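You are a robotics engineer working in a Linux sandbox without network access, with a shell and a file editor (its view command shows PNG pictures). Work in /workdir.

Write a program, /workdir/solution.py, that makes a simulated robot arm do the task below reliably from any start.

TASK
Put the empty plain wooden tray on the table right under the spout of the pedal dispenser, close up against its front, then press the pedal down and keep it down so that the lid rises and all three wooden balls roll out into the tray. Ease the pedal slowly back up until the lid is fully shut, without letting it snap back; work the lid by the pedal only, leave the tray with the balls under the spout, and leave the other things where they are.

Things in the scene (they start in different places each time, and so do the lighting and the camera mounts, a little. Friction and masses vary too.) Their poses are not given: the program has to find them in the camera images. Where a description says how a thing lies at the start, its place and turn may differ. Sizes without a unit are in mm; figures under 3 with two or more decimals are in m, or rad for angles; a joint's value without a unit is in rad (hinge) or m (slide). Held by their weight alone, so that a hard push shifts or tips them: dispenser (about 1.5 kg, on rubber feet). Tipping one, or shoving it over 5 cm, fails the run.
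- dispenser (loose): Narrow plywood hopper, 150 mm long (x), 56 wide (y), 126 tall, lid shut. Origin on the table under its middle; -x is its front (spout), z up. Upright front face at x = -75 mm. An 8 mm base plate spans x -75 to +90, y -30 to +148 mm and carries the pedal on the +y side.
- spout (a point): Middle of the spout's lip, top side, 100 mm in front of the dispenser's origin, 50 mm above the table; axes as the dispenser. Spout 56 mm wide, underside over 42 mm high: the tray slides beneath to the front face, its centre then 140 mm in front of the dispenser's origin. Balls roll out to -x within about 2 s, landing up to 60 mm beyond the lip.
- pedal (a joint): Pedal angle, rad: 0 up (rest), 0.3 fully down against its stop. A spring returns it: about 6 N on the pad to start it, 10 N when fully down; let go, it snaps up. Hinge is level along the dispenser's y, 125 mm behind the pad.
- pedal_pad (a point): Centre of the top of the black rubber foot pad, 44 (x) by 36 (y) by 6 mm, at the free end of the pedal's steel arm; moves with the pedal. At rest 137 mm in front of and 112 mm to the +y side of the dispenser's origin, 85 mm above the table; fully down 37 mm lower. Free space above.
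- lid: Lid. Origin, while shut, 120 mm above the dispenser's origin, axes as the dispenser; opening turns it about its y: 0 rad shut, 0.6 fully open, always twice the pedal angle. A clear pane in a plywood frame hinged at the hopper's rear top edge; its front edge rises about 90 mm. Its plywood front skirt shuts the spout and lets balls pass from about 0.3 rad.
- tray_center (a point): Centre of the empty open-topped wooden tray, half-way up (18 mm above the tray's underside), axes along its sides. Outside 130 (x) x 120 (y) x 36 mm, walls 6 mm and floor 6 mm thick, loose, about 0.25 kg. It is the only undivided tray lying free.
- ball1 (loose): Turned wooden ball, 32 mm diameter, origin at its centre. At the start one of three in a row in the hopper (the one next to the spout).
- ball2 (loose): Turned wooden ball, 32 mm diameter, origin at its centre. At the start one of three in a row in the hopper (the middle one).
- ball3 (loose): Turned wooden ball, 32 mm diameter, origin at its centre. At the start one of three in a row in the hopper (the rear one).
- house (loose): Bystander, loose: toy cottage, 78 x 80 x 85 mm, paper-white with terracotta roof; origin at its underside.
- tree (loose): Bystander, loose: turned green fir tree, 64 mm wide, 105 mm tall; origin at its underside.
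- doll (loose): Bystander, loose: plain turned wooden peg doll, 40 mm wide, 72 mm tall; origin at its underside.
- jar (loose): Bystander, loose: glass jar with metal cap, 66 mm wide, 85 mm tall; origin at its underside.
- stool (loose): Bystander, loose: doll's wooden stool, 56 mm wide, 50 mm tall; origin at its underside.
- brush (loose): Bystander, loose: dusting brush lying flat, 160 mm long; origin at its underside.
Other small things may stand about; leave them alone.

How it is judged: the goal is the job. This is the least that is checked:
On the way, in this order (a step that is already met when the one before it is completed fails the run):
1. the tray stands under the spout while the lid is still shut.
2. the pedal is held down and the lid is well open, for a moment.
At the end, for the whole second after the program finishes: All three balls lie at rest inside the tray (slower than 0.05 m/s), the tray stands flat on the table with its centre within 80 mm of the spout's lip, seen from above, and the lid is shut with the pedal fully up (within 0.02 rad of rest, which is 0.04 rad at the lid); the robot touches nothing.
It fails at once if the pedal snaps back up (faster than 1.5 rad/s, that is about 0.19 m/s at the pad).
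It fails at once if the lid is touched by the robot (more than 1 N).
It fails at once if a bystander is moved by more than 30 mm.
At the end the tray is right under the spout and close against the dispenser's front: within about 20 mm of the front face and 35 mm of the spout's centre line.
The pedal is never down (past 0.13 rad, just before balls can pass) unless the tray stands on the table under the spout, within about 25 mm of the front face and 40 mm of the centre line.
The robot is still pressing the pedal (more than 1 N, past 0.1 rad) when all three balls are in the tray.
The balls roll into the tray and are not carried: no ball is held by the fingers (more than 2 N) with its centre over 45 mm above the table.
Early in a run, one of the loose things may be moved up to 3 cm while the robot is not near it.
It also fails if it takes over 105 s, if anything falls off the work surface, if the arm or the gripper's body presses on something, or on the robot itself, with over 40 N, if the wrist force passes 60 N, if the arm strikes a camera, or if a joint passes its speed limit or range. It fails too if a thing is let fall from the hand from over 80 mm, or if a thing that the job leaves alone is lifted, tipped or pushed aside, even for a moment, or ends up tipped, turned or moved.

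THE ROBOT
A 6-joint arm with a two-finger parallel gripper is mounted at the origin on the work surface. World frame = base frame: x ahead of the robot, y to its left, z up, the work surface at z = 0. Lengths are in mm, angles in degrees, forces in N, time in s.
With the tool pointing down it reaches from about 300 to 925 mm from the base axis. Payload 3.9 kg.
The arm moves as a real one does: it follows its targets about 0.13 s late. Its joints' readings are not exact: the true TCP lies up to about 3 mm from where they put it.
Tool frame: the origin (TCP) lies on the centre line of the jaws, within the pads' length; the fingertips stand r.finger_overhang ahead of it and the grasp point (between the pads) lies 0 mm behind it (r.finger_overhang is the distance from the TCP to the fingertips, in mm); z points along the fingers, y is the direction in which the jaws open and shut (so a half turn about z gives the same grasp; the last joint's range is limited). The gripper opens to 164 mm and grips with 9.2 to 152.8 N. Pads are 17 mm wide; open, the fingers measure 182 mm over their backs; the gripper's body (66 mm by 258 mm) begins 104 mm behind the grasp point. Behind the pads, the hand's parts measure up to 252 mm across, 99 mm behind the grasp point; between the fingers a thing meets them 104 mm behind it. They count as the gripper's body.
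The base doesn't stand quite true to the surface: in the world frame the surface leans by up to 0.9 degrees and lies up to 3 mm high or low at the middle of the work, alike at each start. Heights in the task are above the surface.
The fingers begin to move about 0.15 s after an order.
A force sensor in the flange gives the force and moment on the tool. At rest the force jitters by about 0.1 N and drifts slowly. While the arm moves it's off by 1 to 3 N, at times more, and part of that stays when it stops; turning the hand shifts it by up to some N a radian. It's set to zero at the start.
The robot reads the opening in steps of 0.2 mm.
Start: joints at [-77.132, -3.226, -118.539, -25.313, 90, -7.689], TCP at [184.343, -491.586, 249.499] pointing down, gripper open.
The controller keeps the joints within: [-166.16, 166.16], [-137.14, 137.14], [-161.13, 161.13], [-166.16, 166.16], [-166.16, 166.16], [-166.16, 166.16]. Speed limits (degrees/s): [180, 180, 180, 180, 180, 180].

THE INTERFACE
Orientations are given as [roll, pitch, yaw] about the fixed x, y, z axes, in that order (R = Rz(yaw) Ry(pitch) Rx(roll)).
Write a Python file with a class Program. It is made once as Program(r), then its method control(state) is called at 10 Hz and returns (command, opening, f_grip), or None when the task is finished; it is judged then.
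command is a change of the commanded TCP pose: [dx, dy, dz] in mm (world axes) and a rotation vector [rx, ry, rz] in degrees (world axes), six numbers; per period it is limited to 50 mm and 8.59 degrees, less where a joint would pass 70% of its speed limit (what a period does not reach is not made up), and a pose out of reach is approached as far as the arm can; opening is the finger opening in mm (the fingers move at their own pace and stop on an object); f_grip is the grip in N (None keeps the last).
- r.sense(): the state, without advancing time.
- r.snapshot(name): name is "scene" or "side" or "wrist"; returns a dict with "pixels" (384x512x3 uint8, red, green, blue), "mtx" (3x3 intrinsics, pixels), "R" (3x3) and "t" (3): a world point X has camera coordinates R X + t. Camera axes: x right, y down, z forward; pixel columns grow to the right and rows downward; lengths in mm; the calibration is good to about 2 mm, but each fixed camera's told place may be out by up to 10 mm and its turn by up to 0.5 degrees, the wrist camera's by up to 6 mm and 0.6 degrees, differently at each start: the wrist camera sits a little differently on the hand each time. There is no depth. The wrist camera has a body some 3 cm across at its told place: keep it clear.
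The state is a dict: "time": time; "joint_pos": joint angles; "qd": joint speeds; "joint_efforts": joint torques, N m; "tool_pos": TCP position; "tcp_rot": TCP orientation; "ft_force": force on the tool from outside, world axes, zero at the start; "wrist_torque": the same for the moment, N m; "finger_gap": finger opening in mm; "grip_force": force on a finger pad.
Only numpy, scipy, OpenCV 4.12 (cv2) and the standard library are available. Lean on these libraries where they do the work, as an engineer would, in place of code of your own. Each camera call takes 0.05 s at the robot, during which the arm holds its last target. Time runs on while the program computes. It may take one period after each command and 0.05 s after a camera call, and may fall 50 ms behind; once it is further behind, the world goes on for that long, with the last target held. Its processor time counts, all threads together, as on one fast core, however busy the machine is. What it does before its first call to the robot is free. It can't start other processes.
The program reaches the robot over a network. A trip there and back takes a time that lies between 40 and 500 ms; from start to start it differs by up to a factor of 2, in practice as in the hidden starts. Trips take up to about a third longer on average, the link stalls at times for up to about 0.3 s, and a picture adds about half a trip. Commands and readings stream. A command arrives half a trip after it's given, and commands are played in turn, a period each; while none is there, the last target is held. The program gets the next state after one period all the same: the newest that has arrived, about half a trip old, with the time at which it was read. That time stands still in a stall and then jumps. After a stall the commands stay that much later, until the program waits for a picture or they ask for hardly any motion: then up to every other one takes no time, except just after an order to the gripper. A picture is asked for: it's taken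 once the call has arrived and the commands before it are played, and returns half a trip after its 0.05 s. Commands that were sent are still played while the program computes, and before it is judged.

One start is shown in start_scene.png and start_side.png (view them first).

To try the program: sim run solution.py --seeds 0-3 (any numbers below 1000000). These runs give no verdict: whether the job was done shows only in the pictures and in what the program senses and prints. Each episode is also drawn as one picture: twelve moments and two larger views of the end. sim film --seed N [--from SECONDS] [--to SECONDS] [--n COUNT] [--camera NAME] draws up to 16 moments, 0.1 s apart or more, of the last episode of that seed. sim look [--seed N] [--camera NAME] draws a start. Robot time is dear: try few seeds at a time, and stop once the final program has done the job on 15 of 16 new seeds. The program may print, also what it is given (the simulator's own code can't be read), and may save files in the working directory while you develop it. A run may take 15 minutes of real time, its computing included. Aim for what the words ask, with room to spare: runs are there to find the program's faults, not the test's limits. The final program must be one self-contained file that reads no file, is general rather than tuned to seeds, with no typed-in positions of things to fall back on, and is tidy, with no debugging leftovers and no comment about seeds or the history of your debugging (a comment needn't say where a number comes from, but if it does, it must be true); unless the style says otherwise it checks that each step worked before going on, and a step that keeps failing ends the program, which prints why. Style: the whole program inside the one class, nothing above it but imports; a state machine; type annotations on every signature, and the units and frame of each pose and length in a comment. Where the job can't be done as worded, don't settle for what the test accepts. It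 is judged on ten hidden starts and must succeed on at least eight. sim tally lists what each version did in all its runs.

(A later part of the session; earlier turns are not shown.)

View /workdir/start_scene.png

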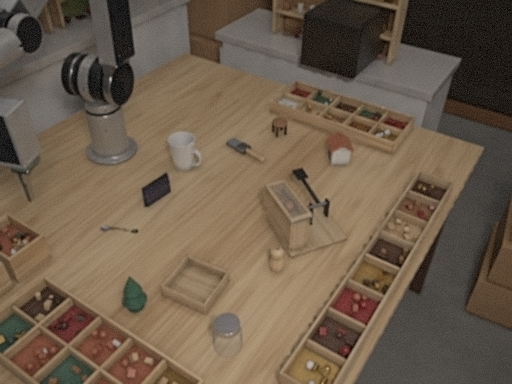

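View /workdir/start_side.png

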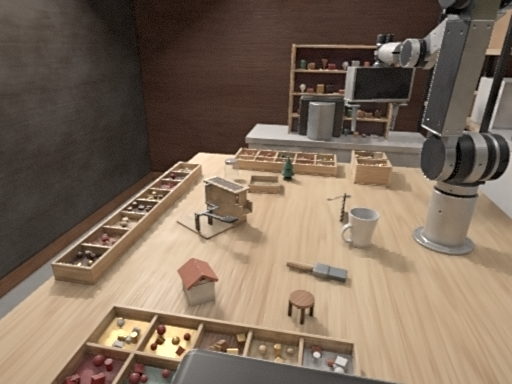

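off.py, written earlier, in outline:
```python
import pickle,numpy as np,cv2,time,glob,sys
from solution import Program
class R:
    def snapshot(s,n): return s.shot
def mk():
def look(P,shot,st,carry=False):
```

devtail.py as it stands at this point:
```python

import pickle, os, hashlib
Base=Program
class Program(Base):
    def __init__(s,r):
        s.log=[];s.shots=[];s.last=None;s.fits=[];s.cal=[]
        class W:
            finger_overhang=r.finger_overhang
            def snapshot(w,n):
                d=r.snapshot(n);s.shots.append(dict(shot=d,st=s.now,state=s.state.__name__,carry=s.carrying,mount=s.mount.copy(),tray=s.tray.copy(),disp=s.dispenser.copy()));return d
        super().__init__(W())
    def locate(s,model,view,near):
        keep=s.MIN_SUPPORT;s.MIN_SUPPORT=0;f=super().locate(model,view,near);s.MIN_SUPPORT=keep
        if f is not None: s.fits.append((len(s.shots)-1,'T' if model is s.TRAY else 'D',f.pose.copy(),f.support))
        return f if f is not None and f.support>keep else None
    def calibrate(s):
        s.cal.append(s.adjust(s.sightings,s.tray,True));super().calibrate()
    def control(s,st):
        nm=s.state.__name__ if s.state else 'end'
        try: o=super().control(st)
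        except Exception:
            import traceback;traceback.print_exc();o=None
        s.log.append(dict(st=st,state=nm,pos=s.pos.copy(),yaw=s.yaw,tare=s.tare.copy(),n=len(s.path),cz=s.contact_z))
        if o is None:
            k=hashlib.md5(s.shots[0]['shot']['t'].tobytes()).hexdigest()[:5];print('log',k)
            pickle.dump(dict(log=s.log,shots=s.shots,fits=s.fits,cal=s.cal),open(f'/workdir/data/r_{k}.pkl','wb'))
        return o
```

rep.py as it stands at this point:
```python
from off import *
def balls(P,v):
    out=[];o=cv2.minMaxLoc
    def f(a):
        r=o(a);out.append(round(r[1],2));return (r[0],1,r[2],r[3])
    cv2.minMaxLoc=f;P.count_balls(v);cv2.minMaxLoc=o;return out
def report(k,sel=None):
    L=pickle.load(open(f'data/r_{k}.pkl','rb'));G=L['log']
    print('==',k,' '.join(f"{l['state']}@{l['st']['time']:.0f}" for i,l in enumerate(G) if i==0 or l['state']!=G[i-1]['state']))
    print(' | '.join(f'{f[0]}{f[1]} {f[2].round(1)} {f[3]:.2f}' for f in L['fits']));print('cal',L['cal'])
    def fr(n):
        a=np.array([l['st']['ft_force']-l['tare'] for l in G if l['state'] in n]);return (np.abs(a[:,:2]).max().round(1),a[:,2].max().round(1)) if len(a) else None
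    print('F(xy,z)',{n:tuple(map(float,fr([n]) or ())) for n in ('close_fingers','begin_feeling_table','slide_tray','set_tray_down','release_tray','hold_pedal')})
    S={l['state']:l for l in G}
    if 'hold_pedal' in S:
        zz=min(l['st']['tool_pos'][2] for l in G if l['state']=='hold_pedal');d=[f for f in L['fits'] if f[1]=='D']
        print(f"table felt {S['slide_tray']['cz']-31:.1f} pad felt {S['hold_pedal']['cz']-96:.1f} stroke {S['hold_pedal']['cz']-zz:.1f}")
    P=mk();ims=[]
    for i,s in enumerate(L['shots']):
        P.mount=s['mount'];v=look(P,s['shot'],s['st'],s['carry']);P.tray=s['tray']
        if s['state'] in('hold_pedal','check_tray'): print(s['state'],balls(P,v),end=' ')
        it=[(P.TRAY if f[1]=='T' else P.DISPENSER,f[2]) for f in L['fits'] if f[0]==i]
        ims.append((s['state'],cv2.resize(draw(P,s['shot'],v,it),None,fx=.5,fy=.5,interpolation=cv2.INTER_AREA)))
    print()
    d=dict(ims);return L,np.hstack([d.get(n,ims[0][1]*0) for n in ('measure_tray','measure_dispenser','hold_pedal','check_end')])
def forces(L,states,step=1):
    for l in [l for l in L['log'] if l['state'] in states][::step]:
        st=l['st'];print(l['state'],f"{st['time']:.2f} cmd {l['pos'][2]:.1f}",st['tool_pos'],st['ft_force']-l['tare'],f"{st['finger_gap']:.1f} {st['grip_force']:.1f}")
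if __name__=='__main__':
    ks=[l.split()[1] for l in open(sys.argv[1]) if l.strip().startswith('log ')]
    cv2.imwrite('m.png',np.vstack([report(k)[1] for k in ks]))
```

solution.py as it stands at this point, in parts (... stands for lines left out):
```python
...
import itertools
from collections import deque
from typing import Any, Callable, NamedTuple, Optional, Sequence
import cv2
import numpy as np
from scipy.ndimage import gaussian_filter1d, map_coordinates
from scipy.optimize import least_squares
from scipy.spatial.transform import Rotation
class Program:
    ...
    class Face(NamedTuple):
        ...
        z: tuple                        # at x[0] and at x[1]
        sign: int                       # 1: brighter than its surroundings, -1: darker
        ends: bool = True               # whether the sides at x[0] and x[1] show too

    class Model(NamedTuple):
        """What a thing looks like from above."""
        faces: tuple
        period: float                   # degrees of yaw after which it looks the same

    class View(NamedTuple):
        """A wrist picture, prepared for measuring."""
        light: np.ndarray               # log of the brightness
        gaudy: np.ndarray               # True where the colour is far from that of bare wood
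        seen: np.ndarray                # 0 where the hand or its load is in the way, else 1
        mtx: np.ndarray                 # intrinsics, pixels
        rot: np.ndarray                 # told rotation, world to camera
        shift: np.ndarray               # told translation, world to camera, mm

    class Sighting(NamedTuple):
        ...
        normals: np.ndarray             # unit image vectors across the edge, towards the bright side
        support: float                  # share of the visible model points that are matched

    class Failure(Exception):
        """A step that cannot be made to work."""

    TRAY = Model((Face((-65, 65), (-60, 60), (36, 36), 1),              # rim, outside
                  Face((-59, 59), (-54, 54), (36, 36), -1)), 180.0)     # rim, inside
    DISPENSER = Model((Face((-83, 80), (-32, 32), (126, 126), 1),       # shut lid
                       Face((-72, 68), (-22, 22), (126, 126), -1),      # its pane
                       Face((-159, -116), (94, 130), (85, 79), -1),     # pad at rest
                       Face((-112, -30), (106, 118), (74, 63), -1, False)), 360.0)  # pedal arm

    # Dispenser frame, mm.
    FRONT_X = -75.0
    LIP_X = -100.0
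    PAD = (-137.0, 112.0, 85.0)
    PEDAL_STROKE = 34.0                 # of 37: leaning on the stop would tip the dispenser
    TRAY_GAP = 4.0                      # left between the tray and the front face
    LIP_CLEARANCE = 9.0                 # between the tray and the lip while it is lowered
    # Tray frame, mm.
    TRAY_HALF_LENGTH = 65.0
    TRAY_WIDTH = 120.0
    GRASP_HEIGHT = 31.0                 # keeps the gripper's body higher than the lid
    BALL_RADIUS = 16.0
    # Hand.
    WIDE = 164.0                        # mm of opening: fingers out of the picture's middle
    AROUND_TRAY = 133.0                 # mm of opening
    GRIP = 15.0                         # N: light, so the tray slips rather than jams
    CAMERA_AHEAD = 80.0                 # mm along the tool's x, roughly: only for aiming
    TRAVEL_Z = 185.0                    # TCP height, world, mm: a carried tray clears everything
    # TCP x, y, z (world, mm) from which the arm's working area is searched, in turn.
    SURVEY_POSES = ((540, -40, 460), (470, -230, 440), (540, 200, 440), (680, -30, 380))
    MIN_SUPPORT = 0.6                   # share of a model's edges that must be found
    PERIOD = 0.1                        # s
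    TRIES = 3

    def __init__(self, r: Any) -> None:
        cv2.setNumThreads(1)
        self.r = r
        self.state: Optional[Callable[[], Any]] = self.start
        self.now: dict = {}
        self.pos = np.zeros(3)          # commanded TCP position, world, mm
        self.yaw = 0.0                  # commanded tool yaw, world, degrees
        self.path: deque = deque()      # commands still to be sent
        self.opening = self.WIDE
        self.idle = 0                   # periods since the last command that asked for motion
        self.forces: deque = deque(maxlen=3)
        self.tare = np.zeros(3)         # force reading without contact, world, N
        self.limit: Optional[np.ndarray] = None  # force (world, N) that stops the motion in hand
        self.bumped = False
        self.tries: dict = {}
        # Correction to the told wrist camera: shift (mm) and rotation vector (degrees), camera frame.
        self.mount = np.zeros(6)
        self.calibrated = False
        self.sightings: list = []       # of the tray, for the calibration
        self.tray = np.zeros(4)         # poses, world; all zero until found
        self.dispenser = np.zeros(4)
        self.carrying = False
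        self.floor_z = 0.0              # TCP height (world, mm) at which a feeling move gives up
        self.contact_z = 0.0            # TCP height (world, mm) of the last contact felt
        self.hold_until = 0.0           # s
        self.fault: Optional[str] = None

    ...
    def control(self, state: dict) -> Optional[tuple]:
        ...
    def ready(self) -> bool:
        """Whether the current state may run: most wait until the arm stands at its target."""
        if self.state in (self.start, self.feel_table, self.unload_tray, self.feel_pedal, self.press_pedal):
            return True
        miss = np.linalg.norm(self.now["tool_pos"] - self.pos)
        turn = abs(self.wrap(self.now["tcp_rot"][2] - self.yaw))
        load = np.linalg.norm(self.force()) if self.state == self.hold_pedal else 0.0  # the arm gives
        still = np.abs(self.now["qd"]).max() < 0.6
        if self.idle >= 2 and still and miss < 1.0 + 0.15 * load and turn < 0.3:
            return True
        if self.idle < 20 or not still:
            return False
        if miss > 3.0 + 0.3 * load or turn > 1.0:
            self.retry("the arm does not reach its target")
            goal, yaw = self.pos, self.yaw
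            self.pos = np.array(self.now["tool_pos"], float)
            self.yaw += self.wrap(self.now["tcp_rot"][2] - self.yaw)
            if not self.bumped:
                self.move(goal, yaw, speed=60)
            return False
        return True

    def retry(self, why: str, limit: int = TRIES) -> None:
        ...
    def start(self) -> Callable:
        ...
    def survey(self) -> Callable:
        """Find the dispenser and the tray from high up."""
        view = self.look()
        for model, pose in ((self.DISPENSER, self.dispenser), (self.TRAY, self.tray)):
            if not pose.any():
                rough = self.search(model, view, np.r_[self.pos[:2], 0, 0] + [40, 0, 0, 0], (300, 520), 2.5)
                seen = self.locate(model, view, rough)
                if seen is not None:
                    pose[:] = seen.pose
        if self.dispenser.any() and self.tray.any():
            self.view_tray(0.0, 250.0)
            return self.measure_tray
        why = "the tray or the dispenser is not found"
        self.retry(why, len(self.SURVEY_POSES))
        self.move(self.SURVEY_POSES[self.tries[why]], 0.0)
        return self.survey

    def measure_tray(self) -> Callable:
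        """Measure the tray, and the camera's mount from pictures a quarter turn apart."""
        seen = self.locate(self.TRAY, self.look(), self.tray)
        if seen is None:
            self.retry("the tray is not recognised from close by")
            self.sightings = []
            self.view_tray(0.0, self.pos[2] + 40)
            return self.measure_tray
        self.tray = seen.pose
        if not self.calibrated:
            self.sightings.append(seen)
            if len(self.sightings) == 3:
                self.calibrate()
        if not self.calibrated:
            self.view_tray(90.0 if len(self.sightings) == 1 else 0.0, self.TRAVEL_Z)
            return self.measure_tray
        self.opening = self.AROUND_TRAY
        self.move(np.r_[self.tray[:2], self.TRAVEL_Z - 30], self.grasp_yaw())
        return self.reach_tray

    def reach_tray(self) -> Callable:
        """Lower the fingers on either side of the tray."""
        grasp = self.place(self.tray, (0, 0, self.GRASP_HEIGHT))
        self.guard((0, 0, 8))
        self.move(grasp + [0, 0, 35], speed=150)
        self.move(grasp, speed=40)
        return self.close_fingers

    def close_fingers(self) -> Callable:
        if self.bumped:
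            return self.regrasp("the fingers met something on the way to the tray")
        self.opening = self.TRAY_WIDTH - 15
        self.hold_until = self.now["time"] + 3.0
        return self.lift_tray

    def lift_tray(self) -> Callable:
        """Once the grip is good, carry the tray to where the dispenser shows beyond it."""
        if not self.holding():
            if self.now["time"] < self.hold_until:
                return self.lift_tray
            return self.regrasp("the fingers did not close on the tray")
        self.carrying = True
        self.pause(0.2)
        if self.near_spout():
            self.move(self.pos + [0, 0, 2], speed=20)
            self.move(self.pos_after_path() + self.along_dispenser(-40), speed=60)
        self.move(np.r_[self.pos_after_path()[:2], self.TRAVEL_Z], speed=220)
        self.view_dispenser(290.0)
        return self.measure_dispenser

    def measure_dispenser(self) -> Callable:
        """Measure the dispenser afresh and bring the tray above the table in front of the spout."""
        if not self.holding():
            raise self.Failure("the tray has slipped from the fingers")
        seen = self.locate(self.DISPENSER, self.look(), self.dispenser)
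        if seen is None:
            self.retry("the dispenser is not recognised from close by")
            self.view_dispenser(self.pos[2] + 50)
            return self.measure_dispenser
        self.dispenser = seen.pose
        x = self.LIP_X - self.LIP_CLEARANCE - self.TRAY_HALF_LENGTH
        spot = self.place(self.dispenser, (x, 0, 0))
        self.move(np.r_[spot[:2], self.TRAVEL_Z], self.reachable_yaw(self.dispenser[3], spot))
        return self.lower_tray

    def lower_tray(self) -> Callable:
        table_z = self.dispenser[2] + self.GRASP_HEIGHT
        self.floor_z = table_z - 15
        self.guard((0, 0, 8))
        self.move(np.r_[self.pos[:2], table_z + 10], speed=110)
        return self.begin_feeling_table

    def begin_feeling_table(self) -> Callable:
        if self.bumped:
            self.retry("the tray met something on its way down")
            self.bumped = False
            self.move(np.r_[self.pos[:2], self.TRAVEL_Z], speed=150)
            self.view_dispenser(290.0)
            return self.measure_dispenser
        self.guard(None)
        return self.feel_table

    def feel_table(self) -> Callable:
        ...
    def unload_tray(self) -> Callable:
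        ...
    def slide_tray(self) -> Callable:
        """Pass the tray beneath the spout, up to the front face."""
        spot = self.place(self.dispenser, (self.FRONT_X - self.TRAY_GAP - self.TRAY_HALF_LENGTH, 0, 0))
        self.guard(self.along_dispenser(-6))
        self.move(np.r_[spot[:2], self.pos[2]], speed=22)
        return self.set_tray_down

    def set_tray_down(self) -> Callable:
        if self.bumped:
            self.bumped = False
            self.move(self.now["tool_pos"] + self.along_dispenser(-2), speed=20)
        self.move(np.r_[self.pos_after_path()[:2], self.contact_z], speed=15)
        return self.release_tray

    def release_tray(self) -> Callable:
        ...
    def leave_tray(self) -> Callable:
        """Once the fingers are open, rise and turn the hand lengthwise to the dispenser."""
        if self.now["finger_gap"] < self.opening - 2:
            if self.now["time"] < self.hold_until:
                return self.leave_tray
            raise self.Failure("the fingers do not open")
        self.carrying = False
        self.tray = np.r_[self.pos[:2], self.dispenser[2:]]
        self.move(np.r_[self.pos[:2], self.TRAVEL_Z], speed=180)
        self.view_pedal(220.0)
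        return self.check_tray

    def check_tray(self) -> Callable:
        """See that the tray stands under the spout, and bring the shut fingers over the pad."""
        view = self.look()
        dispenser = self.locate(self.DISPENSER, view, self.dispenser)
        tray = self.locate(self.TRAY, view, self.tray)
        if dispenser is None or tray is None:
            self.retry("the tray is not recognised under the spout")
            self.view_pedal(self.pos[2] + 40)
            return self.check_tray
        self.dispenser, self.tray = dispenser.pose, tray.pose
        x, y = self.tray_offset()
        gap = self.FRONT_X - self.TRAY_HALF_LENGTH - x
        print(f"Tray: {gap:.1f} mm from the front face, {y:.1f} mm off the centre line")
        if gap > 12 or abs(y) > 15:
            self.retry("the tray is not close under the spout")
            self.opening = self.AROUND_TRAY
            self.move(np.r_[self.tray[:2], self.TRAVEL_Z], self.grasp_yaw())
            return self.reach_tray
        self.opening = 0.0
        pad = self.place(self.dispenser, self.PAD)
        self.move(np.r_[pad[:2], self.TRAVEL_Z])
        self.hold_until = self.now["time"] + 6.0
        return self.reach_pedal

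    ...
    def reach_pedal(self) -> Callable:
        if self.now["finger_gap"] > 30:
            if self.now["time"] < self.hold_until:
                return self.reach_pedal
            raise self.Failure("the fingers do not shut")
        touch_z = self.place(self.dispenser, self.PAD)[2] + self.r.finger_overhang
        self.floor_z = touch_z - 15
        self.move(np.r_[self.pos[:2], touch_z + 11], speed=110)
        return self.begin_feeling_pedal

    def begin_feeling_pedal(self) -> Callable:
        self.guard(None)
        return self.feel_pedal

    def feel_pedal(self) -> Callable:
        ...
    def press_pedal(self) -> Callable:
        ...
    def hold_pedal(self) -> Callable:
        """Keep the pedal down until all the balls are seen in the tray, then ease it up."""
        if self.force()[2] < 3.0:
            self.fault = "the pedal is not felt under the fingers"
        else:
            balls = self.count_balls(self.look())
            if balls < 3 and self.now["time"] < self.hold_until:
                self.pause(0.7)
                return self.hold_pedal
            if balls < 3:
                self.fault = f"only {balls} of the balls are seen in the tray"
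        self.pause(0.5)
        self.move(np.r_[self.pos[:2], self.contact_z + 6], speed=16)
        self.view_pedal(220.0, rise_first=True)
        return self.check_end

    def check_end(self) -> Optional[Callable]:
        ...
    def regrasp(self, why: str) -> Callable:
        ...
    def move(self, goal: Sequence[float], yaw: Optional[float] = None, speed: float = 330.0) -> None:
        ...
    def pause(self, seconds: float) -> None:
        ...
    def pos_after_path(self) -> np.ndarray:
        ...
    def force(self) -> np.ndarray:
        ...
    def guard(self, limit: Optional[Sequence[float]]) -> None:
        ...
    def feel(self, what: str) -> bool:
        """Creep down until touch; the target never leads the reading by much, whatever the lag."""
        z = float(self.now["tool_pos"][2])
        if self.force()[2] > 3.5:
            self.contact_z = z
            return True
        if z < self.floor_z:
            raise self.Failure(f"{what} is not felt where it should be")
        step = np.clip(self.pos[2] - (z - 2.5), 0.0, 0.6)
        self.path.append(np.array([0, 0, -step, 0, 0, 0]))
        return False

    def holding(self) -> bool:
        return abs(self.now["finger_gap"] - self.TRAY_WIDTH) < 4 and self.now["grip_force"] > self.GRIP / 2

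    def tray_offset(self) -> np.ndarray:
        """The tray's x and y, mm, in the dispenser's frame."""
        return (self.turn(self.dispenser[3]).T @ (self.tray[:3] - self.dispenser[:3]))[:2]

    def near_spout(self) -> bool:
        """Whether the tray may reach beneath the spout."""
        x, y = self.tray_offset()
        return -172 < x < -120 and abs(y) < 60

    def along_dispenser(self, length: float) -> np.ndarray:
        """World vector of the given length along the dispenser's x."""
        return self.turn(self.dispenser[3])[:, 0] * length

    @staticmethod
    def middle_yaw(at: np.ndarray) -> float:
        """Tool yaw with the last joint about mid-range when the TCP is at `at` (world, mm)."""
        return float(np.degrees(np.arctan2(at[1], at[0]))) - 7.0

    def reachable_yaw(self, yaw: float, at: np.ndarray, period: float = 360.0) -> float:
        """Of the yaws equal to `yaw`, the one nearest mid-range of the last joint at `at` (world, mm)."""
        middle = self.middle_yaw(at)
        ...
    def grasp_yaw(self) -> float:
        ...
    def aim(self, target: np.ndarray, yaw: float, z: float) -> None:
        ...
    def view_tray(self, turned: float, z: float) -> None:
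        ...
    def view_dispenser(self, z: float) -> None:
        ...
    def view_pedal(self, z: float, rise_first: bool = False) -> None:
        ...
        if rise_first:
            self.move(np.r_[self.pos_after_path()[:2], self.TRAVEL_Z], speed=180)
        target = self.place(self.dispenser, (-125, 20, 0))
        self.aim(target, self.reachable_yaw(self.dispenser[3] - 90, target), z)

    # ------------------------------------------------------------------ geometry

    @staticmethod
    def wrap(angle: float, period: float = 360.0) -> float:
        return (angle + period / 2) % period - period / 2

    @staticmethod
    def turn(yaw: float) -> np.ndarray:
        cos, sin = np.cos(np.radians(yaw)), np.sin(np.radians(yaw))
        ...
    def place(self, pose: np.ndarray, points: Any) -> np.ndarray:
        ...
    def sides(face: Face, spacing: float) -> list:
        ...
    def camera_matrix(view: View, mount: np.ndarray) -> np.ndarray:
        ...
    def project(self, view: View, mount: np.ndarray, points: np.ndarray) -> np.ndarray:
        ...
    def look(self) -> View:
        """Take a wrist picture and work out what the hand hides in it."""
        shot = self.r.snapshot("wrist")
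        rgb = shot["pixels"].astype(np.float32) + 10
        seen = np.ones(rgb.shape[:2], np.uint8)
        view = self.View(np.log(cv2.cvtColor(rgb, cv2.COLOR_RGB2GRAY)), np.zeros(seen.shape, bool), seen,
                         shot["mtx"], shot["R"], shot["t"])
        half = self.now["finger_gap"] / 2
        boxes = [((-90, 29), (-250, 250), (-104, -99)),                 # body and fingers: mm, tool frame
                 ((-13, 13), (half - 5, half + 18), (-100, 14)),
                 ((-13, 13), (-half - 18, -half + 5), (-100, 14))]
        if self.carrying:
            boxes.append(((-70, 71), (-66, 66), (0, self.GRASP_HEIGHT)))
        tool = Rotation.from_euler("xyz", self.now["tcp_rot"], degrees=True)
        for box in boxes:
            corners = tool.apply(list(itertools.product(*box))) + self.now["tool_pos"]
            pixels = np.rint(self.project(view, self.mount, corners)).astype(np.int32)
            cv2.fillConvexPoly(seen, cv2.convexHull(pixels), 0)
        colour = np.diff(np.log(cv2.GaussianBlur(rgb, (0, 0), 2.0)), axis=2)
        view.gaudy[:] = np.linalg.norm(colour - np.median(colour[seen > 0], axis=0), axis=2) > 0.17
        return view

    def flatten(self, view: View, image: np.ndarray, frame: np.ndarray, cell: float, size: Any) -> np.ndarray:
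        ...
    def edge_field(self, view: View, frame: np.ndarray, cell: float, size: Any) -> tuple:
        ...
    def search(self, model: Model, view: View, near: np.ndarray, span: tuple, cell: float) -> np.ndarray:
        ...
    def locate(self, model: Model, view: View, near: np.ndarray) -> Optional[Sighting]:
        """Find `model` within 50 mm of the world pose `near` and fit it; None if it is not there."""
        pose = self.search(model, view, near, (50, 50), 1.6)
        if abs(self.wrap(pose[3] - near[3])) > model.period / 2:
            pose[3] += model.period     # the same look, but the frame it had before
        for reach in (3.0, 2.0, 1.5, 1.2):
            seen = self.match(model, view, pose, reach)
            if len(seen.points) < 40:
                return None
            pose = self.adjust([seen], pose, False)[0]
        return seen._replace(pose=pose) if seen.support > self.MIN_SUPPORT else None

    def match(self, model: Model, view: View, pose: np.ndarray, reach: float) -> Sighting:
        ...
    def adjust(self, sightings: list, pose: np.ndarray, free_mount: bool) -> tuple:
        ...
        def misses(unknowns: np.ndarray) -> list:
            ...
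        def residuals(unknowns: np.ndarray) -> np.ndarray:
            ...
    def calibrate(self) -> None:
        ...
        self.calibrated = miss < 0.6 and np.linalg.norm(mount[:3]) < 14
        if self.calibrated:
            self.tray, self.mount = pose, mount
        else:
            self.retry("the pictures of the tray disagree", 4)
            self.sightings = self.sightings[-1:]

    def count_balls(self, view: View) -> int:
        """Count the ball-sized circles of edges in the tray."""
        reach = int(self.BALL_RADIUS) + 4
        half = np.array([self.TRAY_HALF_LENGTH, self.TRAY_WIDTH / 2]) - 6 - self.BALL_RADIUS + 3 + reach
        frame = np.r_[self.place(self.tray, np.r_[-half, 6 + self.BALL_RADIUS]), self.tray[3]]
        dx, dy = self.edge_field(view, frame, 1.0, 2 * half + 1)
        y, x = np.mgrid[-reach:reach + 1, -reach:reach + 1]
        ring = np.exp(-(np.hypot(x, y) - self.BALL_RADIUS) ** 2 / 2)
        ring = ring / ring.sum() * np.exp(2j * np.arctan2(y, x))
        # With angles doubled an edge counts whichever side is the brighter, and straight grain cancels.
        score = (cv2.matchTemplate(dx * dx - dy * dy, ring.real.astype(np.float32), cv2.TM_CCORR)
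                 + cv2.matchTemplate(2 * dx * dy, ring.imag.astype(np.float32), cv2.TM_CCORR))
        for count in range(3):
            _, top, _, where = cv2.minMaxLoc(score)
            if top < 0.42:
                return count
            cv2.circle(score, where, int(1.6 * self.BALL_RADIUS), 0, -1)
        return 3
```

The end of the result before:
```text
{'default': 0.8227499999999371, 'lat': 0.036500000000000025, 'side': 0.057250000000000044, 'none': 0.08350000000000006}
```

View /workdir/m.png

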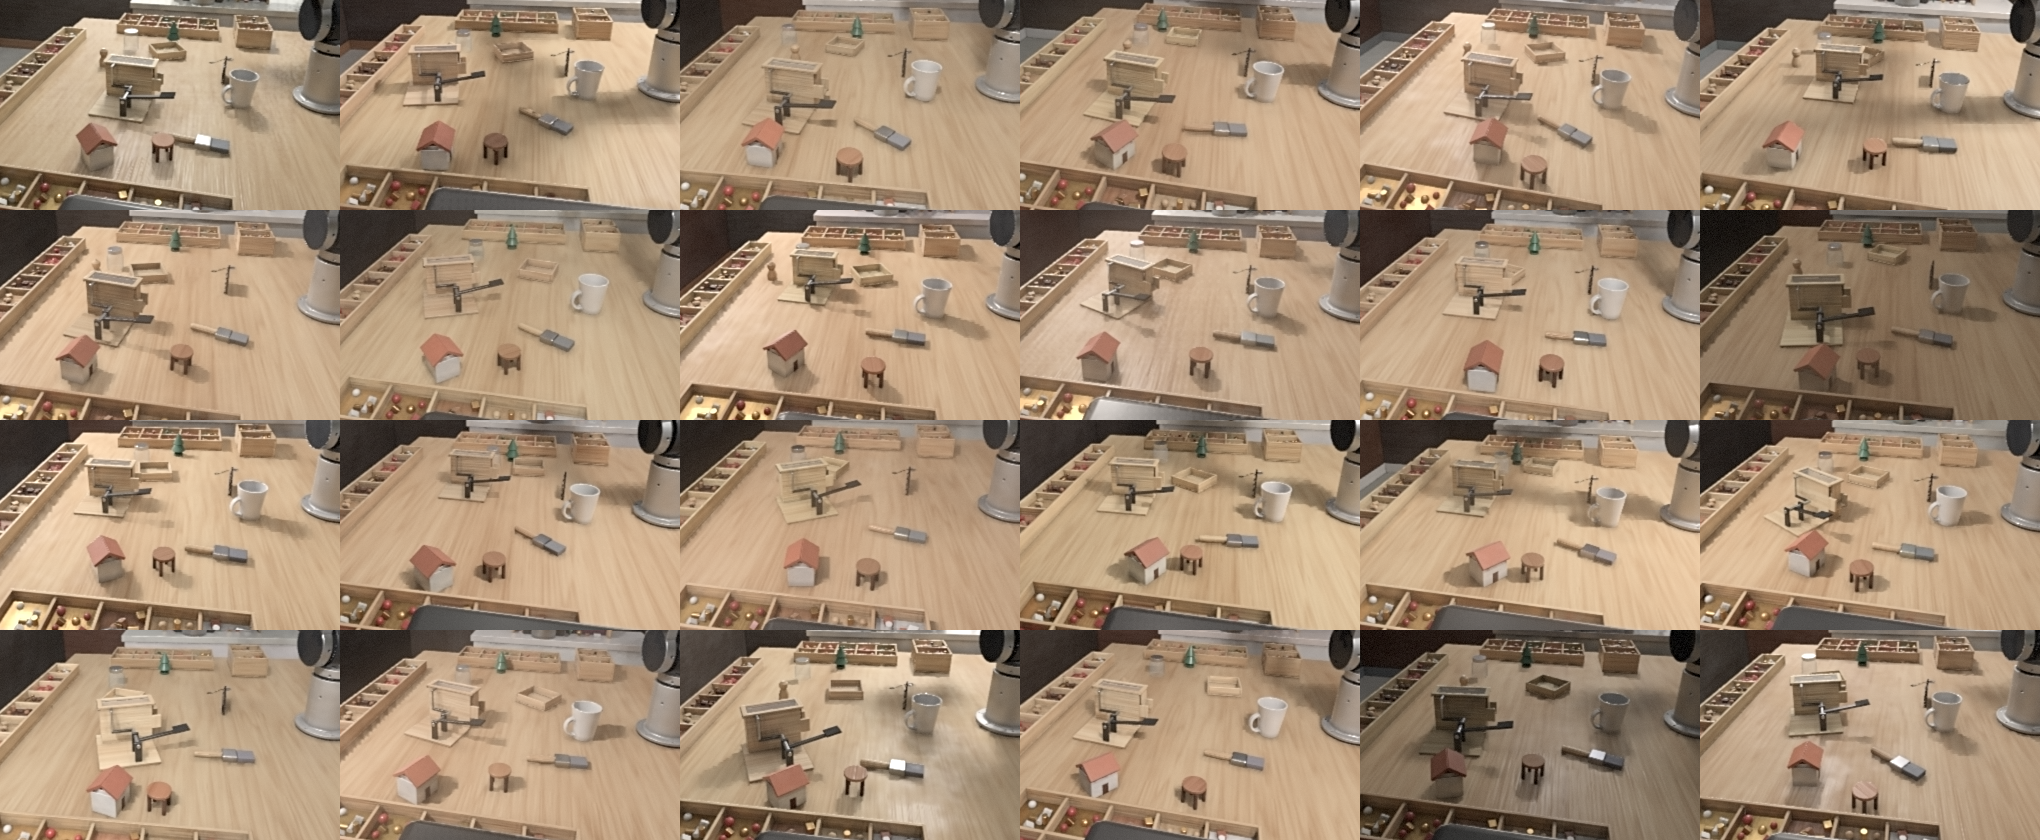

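```bash
cd /workdir; cat > br.py <<'E'
from off import *
P=mk();rows=[];A=[];B=[]
for k,st,c in (('242dc','check_tray',(410,265)),('1c709','measure_dispenser',(410,265)),('17a48','measure_dispenser',(410,265)),('4fb9c','check_tray',(410,265))):
    L=pickle.load(open(f'data/r_{k}.pkl','rb'));s=[s for s in L['shots'] if s['state']==st][0]
    P.mount=s['mount'];v=look(P,s['shot'],s['st'],s['carry']);fr=np.array([c[0]-125,c[1]-100,10,0.])
    rgb=s['shot']['pixels'].astype(np.float32)+10
    g=cv2.cvtColor(rgb,cv2.COLOR_RGB2GRAY);soft=np.maximum(rgb+(cv2.GaussianBlur(g,(0,0),2)-g)[...,None],5)
    A.append(P.flatten(v,s['shot']['pixels'][...,::-1],fr,.5,(500,600)).astype(np.uint8))
    B.append(cv2.cvtColor(np.clip(P.flatten(v,np.log(soft[...,0]/soft[...,2]),fr,.5,(500,600))*250+50,0,255).astype(np.uint8),cv2.COLOR_GRAY2BGR))
cv2.imwrite('m.png',np.vstack([np.hstack(A),np.hstack(B)]))
E
python3 br.py
```

View /workdir/m.png

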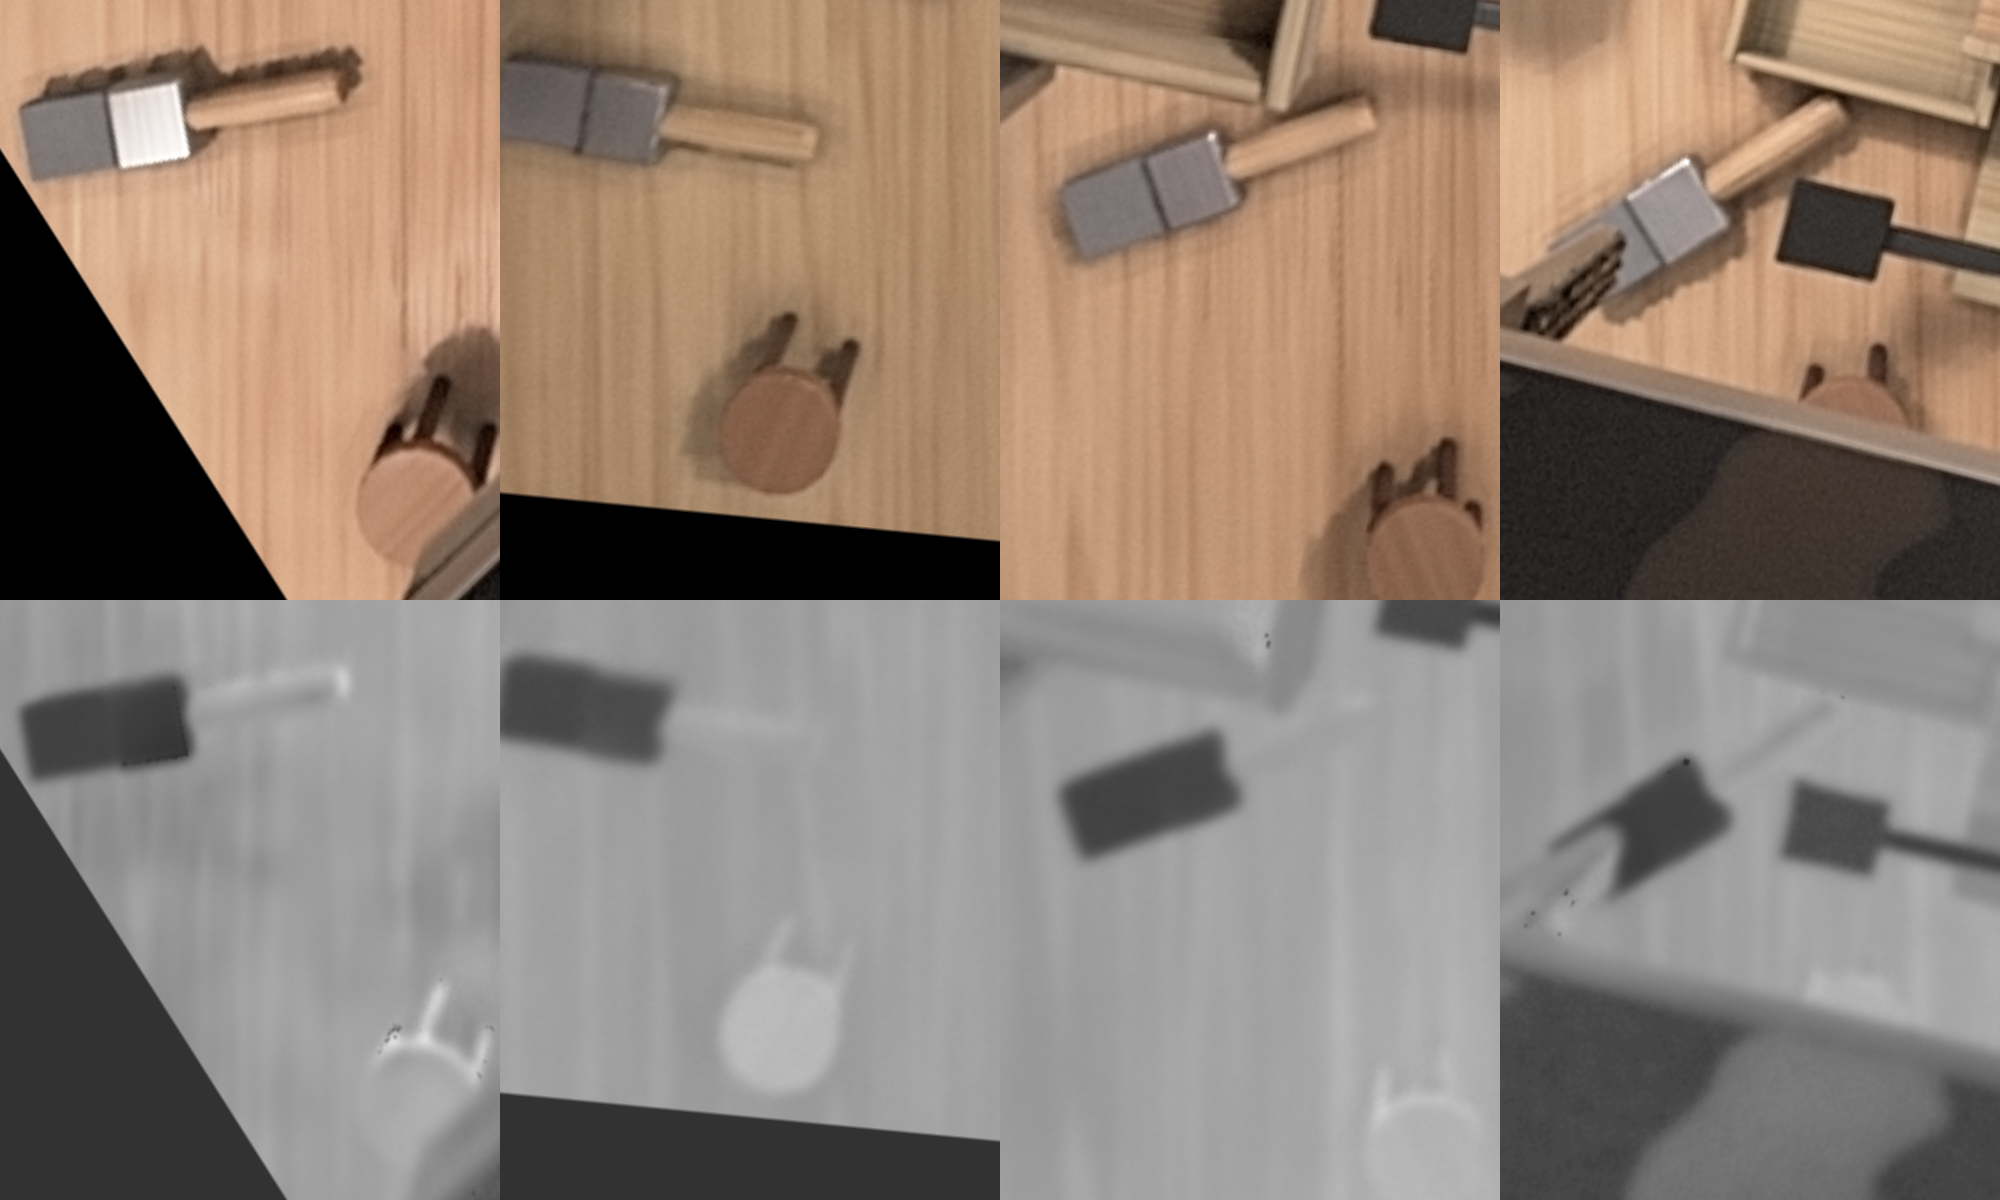

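```bash
cd /workdir; python3 - <<'E'
s=open('solution.py').read()
def rep(a,b):
    global s
    assert s.count(a)==1,a
    s=s.replace(a,b)
def between(a,b,new):
    global s
    i=s.index(a);j=s.index(b,i) if b else len(s)
    s=s[:i]+new+s[j:]
rep("        gaudy: np.ndarray ","        warmth: np.ndarray              # log of red over blue: high on wood, low on grey\n        gaudy: np.ndarray ")
rep("        period: float                   # degrees of yaw after which it looks the same\n",
"        period: float                   # degrees of yaw after which it looks the same\n        support: float                  # share of its edges that must be found\n")
rep("180.0)     # rim, inside","180.0, 0.6)  # rim, inside")
rep("360.0)  # pedal arm\n",'''360.0, 0.5)  # pedal arm
    BRUSH_HEAD = Model((Face((-40, 40), (-21, 21), (14, 14), -1),), 180.0, 0.7)  # seen in View.warmth
''')
rep("    MIN_SUPPORT = 0.6                   # share of a model's edges that must be found\n","")
rep("self.MIN_SUPPORT","model.support")
rep("    LIP_X = -100.0\n","    LIP_X = -100.0\n    SPOUT_HALF_WIDTH = 28.0\n")
rep("    LIP_CLEARANCE = 9.0                 # between the tray and the lip while it is lowered",
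"    SPOUT_CLEARANCE = 9.0               # between the tray and the spout while it is lowered\n    MAX_OFFSET = 24                     # of the tray from the centre line, to avoid a bystander")
rep("        self.carrying = False\n        self.floor_z","        self.route: list = []           # the tray's way in along the table: x, y, z, mm, dispenser frame\n        self.carrying = False\n        self.floor_z")
rep("        if self.state in (self.start, self.feel_table, self.unload_tray, self.feel_pedal, self.press_pedal):\n",
"        if self.bumped or self.state in (self.start, self.feel_table, self.unload_tray, self.feel_pedal,\n                                         self.press_pedal):\n")
rep("            if not self.bumped:\n                self.move(goal, yaw, speed=60)","            self.move(goal, yaw, speed=60)")
rep('''            return self.measure_tray
        self.opening = self.AROUND_TRAY
        self.move(np.r_[self.tray[:2], self.TRAVEL_Z - 30], self.grasp_yaw())
        return self.reach_tray
''','''            return self.measure_tray
        if not self.route:
            self.view_dispenser(290.0)
            return self.plan_route
        self.opening = self.AROUND_TRAY
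        self.move(np.r_[self.tray[:2], self.TRAVEL_Z - 25], self.grasp_yaw())
        return self.reach_tray

    def plan_route(self) -> Callable:
        """Choose the tray's way under the spout: head-on and centred, unless a bystander is too near."""
        view = self.look()
        seen = self.locate(self.DISPENSER, view, self.dispenser)
        if seen is None:
            self.retry("the dispenser is not recognised from close by")
            self.view_dispenser(self.pos[2] + 50)
            return self.plan_route
        self.dispenser = seen.pose
        discs = self.bystanders(view)
        home_x = self.FRONT_X - self.TRAY_GAP - self.TRAY_HALF_LENGTH
        front_x = self.LIP_X - self.SPOUT_CLEARANCE - self.TRAY_HALF_LENGTH
        side_y = -self.SPOUT_HALF_WIDTH - self.SPOUT_CLEARANCE - self.TRAY_WIDTH / 2
        routes = []                     # best first; only towards -y, since the pedal is on the other side
        for y in range(0, -self.MAX_OFFSET - 1, -4):
            routes.append([(front_x, y, 0), (home_x, y, 0)])
            routes.append([(home_x - 4, side_y, 0), (home_x - 4, y, 0), (home_x, y, 0)])
        self.route = max(routes, key=lambda route: min(self.clearance(route, discs), 8.0))
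        if self.clearance(self.route, discs) < 0:
            raise self.Failure("a bystander lies where the tray has to stand, and may not be moved")
        self.view_tray(0.0, self.TRAVEL_Z)
        return self.measure_tray
''')
rep('''        x = self.LIP_X - self.LIP_CLEARANCE - self.TRAY_HALF_LENGTH
        spot = self.place(self.dispenser, (x, 0, 0))
''','''        spot = self.place(self.dispenser, self.route[0])
''')
rep("above the table in front of the spout.","above the start of its way in.")
rep("        self.move(np.r_[self.pos[:2], table_z + 10], speed=110)\n","        self.move(np.r_[self.pos[:2], table_z + 30], speed=130)\n        self.move(np.r_[self.pos[:2], table_z + 6], speed=30)\n")
rep("table_z - 15","table_z - 16")
between('''            self.retry("the tray met something on its way down")''',"        self.guard(None)",'''            self.bumped = False
            self.fault = "something stands in the tray's way down to the table"
            self.move(np.r_[self.pos[:2], self.TRAVEL_Z], speed=150)
            return self.check_end
''')
between('''        spot = self.place(self.dispenser, (self.FRONT_X''',"        return self.set_tray_down",'''        spots = self.place(self.dispenser, self.route)
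        self.heading = (spots[1] - spots[0]) / np.linalg.norm(spots[1] - spots[0])
        self.guard(-6 * self.heading)
        for spot in spots[1:]:
            self.move(np.r_[spot[:2], self.pos[2]], speed=25)
''')
rep('''self.now["tool_pos"] + self.along_dispenser(-2)''','''self.now["tool_pos"] - 2 * self.heading''')
rep("        self.carrying = False\n        self.floor_z","        self.heading = np.zeros(3)      # unit world vector along which the tray slides in\n        self.carrying = False\n        self.floor_z")
between("    def along_dispenser","    @staticmethod\n    def middle_yaw",'''    def clearance(self, route: list, discs: np.ndarray) -> float:
        """Least gap (mm) between the tray or the fingers along `route` and `discs` (see `bystanders`)."""
        low, high = np.min(route, axis=0)[:2], np.max(route, axis=0)[:2]
        gaps = [np.linalg.norm(discs[:, :2] - np.clip(discs[:, :2], low - half, high + half), axis=1) - discs[:, 2]
                for half in ((self.TRAY_HALF_LENGTH, self.TRAY_WIDTH / 2), (10, self.AROUND_TRAY / 2 + 10))]
        return float(np.min(gaps, initial=np.inf))

''')
rep("self.along_dispenser(-40)","self.turn(self.dispenser[3]) @ (-35, 0, 0)")
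between("    def tray_offset","    def clearance",'''    def near_spout(self) -> bool:
        """Whether the tray may reach beneath the spout."""
        x, y = self.local(self.tray[:3])
        return -168 < x < -120 and abs(y) < 60

''')
rep("self.tray_offset()","self.local(self.tray[:3])")
rep('''    @staticmethod
    def sides''','''    def local(self, points: np.ndarray) -> np.ndarray:
        """x and y (mm) in the dispenser's frame of world `points` (mm)."""
        return ((points - self.dispenser[:3]) @ self.turn(self.dispenser[3]))[..., :2]

    @staticmethod
    def sides''')
rep("abs(y) > 15","abs(y) > self.MAX_OFFSET + 5")
rep("touch_z + 11","touch_z + 7")
rep("touch_z - 15","touch_z - 16")
rep("(z - 2.5), 0.0, 0.6","(z - 2.0), 0.0, 0.6")
rep('''        if self.force()[2] < 3.0:
''','''        if self.bumped:                 # the pedal met its stop early
            self.bumped = False
            self.move(np.r_[self.pos[:2], self.now["tool_pos"][2] + 1], speed=22)
            self.pause(2.5)
            return self.hold_pedal
        if self.force()[2] < 3.0:
''')
rep('''        view = self.View(np.log(cv2.cvtColor(rgb, cv2.COLOR_RGB2GRAY)), np.zeros(seen.shape, bool), seen,
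                         shot["mtx"], shot["R"], shot["t"])
''','''        colour = np.diff(np.log(cv2.GaussianBlur(rgb, (0, 0), 1.2)), axis=2)
        view = self.View(np.log(cv2.cvtColor(rgb, cv2.COLOR_RGB2GRAY)), -colour.sum(axis=2),
                         np.zeros(seen.shape, bool), seen, shot["mtx"], shot["R"], shot["t"])
''')
rep("        colour = np.diff(np.log(cv2.GaussianBlur(rgb, (0, 0), 2.0)), axis=2)\n","")
between("    def count_balls",None,'''    def circles(self, view: View, centre: np.ndarray, span: tuple, radius: int, most: int) -> list:
        """World centres (mm) of level circles of `radius` mm, within `span` (x, y; mm) of the pose `centre`."""
        reach = radius + 4
        half = np.array(span) + reach
        dx, dy = self.edge_field(view, np.r_[self.place(centre, np.r_[-half, 0]), centre[3]], 1.0, 2 * half + 1)
        y, x = np.mgrid[-reach:reach + 1, -reach:reach + 1]
        ring = np.exp(-(np.hypot(x, y) - radius) ** 2 / 2)
        ring = ring / ring.sum() * np.exp(2j * np.arctan2(y, x))
        # With angles doubled an edge counts whichever side is the brighter, and straight grain cancels.
        score = (cv2.matchTemplate(dx * dx - dy * dy, ring.real.astype(np.float32), cv2.TM_CCORR)
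                 + cv2.matchTemplate(2 * dx * dy, ring.imag.astype(np.float32), cv2.TM_CCORR))
        found = []
        for _ in range(most):
            _, top, _, where = cv2.minMaxLoc(score)
            if top < 0.39:
                break
            found.append(self.place(centre, np.r_[np.subtract(where, span), 0]))
            cv2.circle(score, where, int(1.6 * radius), 0, -1)
        return found

    def count_balls(self, view: View) -> int:
        return len(self.circles(view, self.tray + [0, 0, 6 + self.BALL_RADIUS, 0], (46, 41), self.BALL_RADIUS, 3))

    def bystanders(self, view: View) -> np.ndarray:
        """Discs (x, y, radius; mm, dispenser frame) covering the brush and the stool, if before the spout."""
        centre = np.r_[self.place(self.dispenser, (-200, 0, 0)), self.dispenser[3]]
        discs = [np.r_[self.local(seat), 28] for seat in self.circles(view, centre + [0, 0, 50, 0], (95, 150), 28, 1)]
        # The pedal and the pane are as grey as the brush's head: hide them.
        seen = view.seen.copy()
        for face in self.DISPENSER.faces:
            points = self.place(self.dispenser, np.vstack([side for side, _ in self.sides(face, 4.0)]))
            hull = cv2.convexHull(np.rint(self.project(view, self.mount, points)).astype(np.int32))
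            cv2.fillConvexPoly(seen, hull, 0)
            cv2.polylines(seen, [hull], True, 0, 7)
        view = view._replace(light=view.warmth, seen=seen)
        head = self.locate(self.BRUSH_HEAD, view, self.search(self.BRUSH_HEAD, view, centre, (190, 190), 2.5))
        if head is not None:
            # The handle hardly shows on the table, so one is assumed at either end of the head.
            spots = [(x, 0, 0) for x in range(-112, 113, 8)] + list(itertools.product(range(-30, 31, 10), (-11, 11), (0,)))
            discs += [np.r_[spot, 10] for spot in self.local(self.place(head.pose, spots))]
        return np.reshape(discs, (-1, 3))
''')
rep("BALL_RADIUS = 16.0","BALL_RADIUS = 16")
open('solution.py','w').write(s)
s=open('devtail.py').read()
s=s.replace("keep=s.MIN_SUPPORT;s.MIN_SUPPORT=0;f=super().locate(model,view,near);s.MIN_SUPPORT=keep","keep=model.support;f=super().locate(model,view,near)")
s=s.replace("'T' if model is s.TRAY else 'D'","'T' if model is s.TRAY else 'D' if model is s.DISPENSER else 'B'")
s=s.replace("print('log',k)","print('route',s.route);print('log',k)")
open('devtail.py','w').write(s)
s=open('rep.py').read()
s=s.replace("P.TRAY if f[1]=='T' else P.DISPENSER","dict(T=P.TRAY,D=P.DISPENSER,B=P.BRUSH_HEAD)[f[1]]").replace("'measure_tray','measure_dispenser'","'measure_tray','plan_route'")
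open('rep.py','w').write(s)
E
cat > bt.py <<'E'
from off import *
P=mk();P.BRUSH_HEAD=P.BRUSH_HEAD._replace(support=0);ims=[]
o=cv2.minMaxLoc;ol=P.locate
for k in ('242dc','4fb9c','1c709','77151','17a48'):
    L=pickle.load(open(f'data/r_{k}.pkl','rb'));d=[f for f in L['fits'] if f[1]=='D'][-1][2];d=np.r_[d[:3],d[-1]]
    for s in L['shots']:
        if s['state'] not in ('survey','measure_dispenser','check_end'): continue
        P.mount=s['mount'];v=look(P,s['shot'],s['st'],s['carry']);P.dispenser=ol(P.DISPENSER,v,d).pose
        sup=[];tops=[]
        P.locate=lambda *a:(lambda r:(sup.append(r and r.support),r)[1])(ol(*a))
        cv2.minMaxLoc=lambda a:(tops.append(o(a)[1]),o(a))[1]
        D=P.bystanders(v);cv2.minMaxLoc=o;print(k,s['state'],'brush',sup,'stool',round(tops[0],2))
        im=s['shot']['pixels'][:260,:,::-1].copy()
        for x,y,r in D:
            p=P.project(v,P.mount,P.place(P.dispenser,[[x,y,10 if r<20 else 50]]))[0];cv2.circle(im,tuple(p.round().astype(int).tolist()),1 if r<20 else 5,(0,0,255),-1)
        cv2.putText(im,f'{sup[0] or 0:.2f} {tops[0]:.2f}',(5,20),0,.6,(255,255,255),2);ims.append(im)
    # support of false matches
    v=look(P,L['shots'][0]['shot'],L['shots'][0]['st']);r=[]
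    for M in (P.TRAY,P.DISPENSER):
        M0=M._replace(support=0);true=[f for f in L['fits'] if f[1]==('T' if M is P.TRAY else 'D')][0][2]
        r.append(max((lambda z:z.support if z else 0)(ol(M0,v,np.array([x,y,0,0.]))) for x in (480,600,720) for y in range(-500,501,125) if np.hypot(x-true[0],y-true[1])>150))
    print('false support',r)
while len(ims)%4: ims.append(ims[0]*0)
cv2.imwrite('m.png',np.vstack([np.hstack(ims[i:i+4]) for i in range(0,len(ims),4)]))
E
OMP_NUM_THREADS=1 python3 bt.py
```

View /workdir/m.png

```text
242dc survey brush [None] stool 0.29
242dc measure_dispenser brush [None] stool 0.24
242dc check_end brush [None] stool 0.28
false support [np.float64(0.4801762114537445), np.float64(0.5212765957446809)]
4fb9c survey brush [None] stool 0.24
4fb9c measure_dispenser brush [None] stool 0.31
4fb9c check_end brush [np.float64(0.8666666666666667)] stool 0.37
false support [np.float64(0.5423728813559322), np.float64(0.7021276595744681)]
1c709 survey brush [None] stool 0.26
1c709 measure_dispenser brush [None] stool 0.27
1c709 check_end brush [None] stool 0.38
false support [np.float64(0.4872881355932203), np.float64(0.7192982456140351)]
77151 survey brush [None] stool 0.45
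77151 measure_dispenser brush [None] stool 0.3
77151 measure_dispenser brush [None] stool 0.34
false support [np.float64(0.4957627118644068), np.float64(0.5747126436781609)]
17a48 survey brush [None] stool 0.29
17a48 measure_dispenser brush [None] stool 0.22
17a48 check_end brush [None] stool 0.34
false support [np.float64(0.5622119815668203), np.float64(0.6225490196078431)]
```

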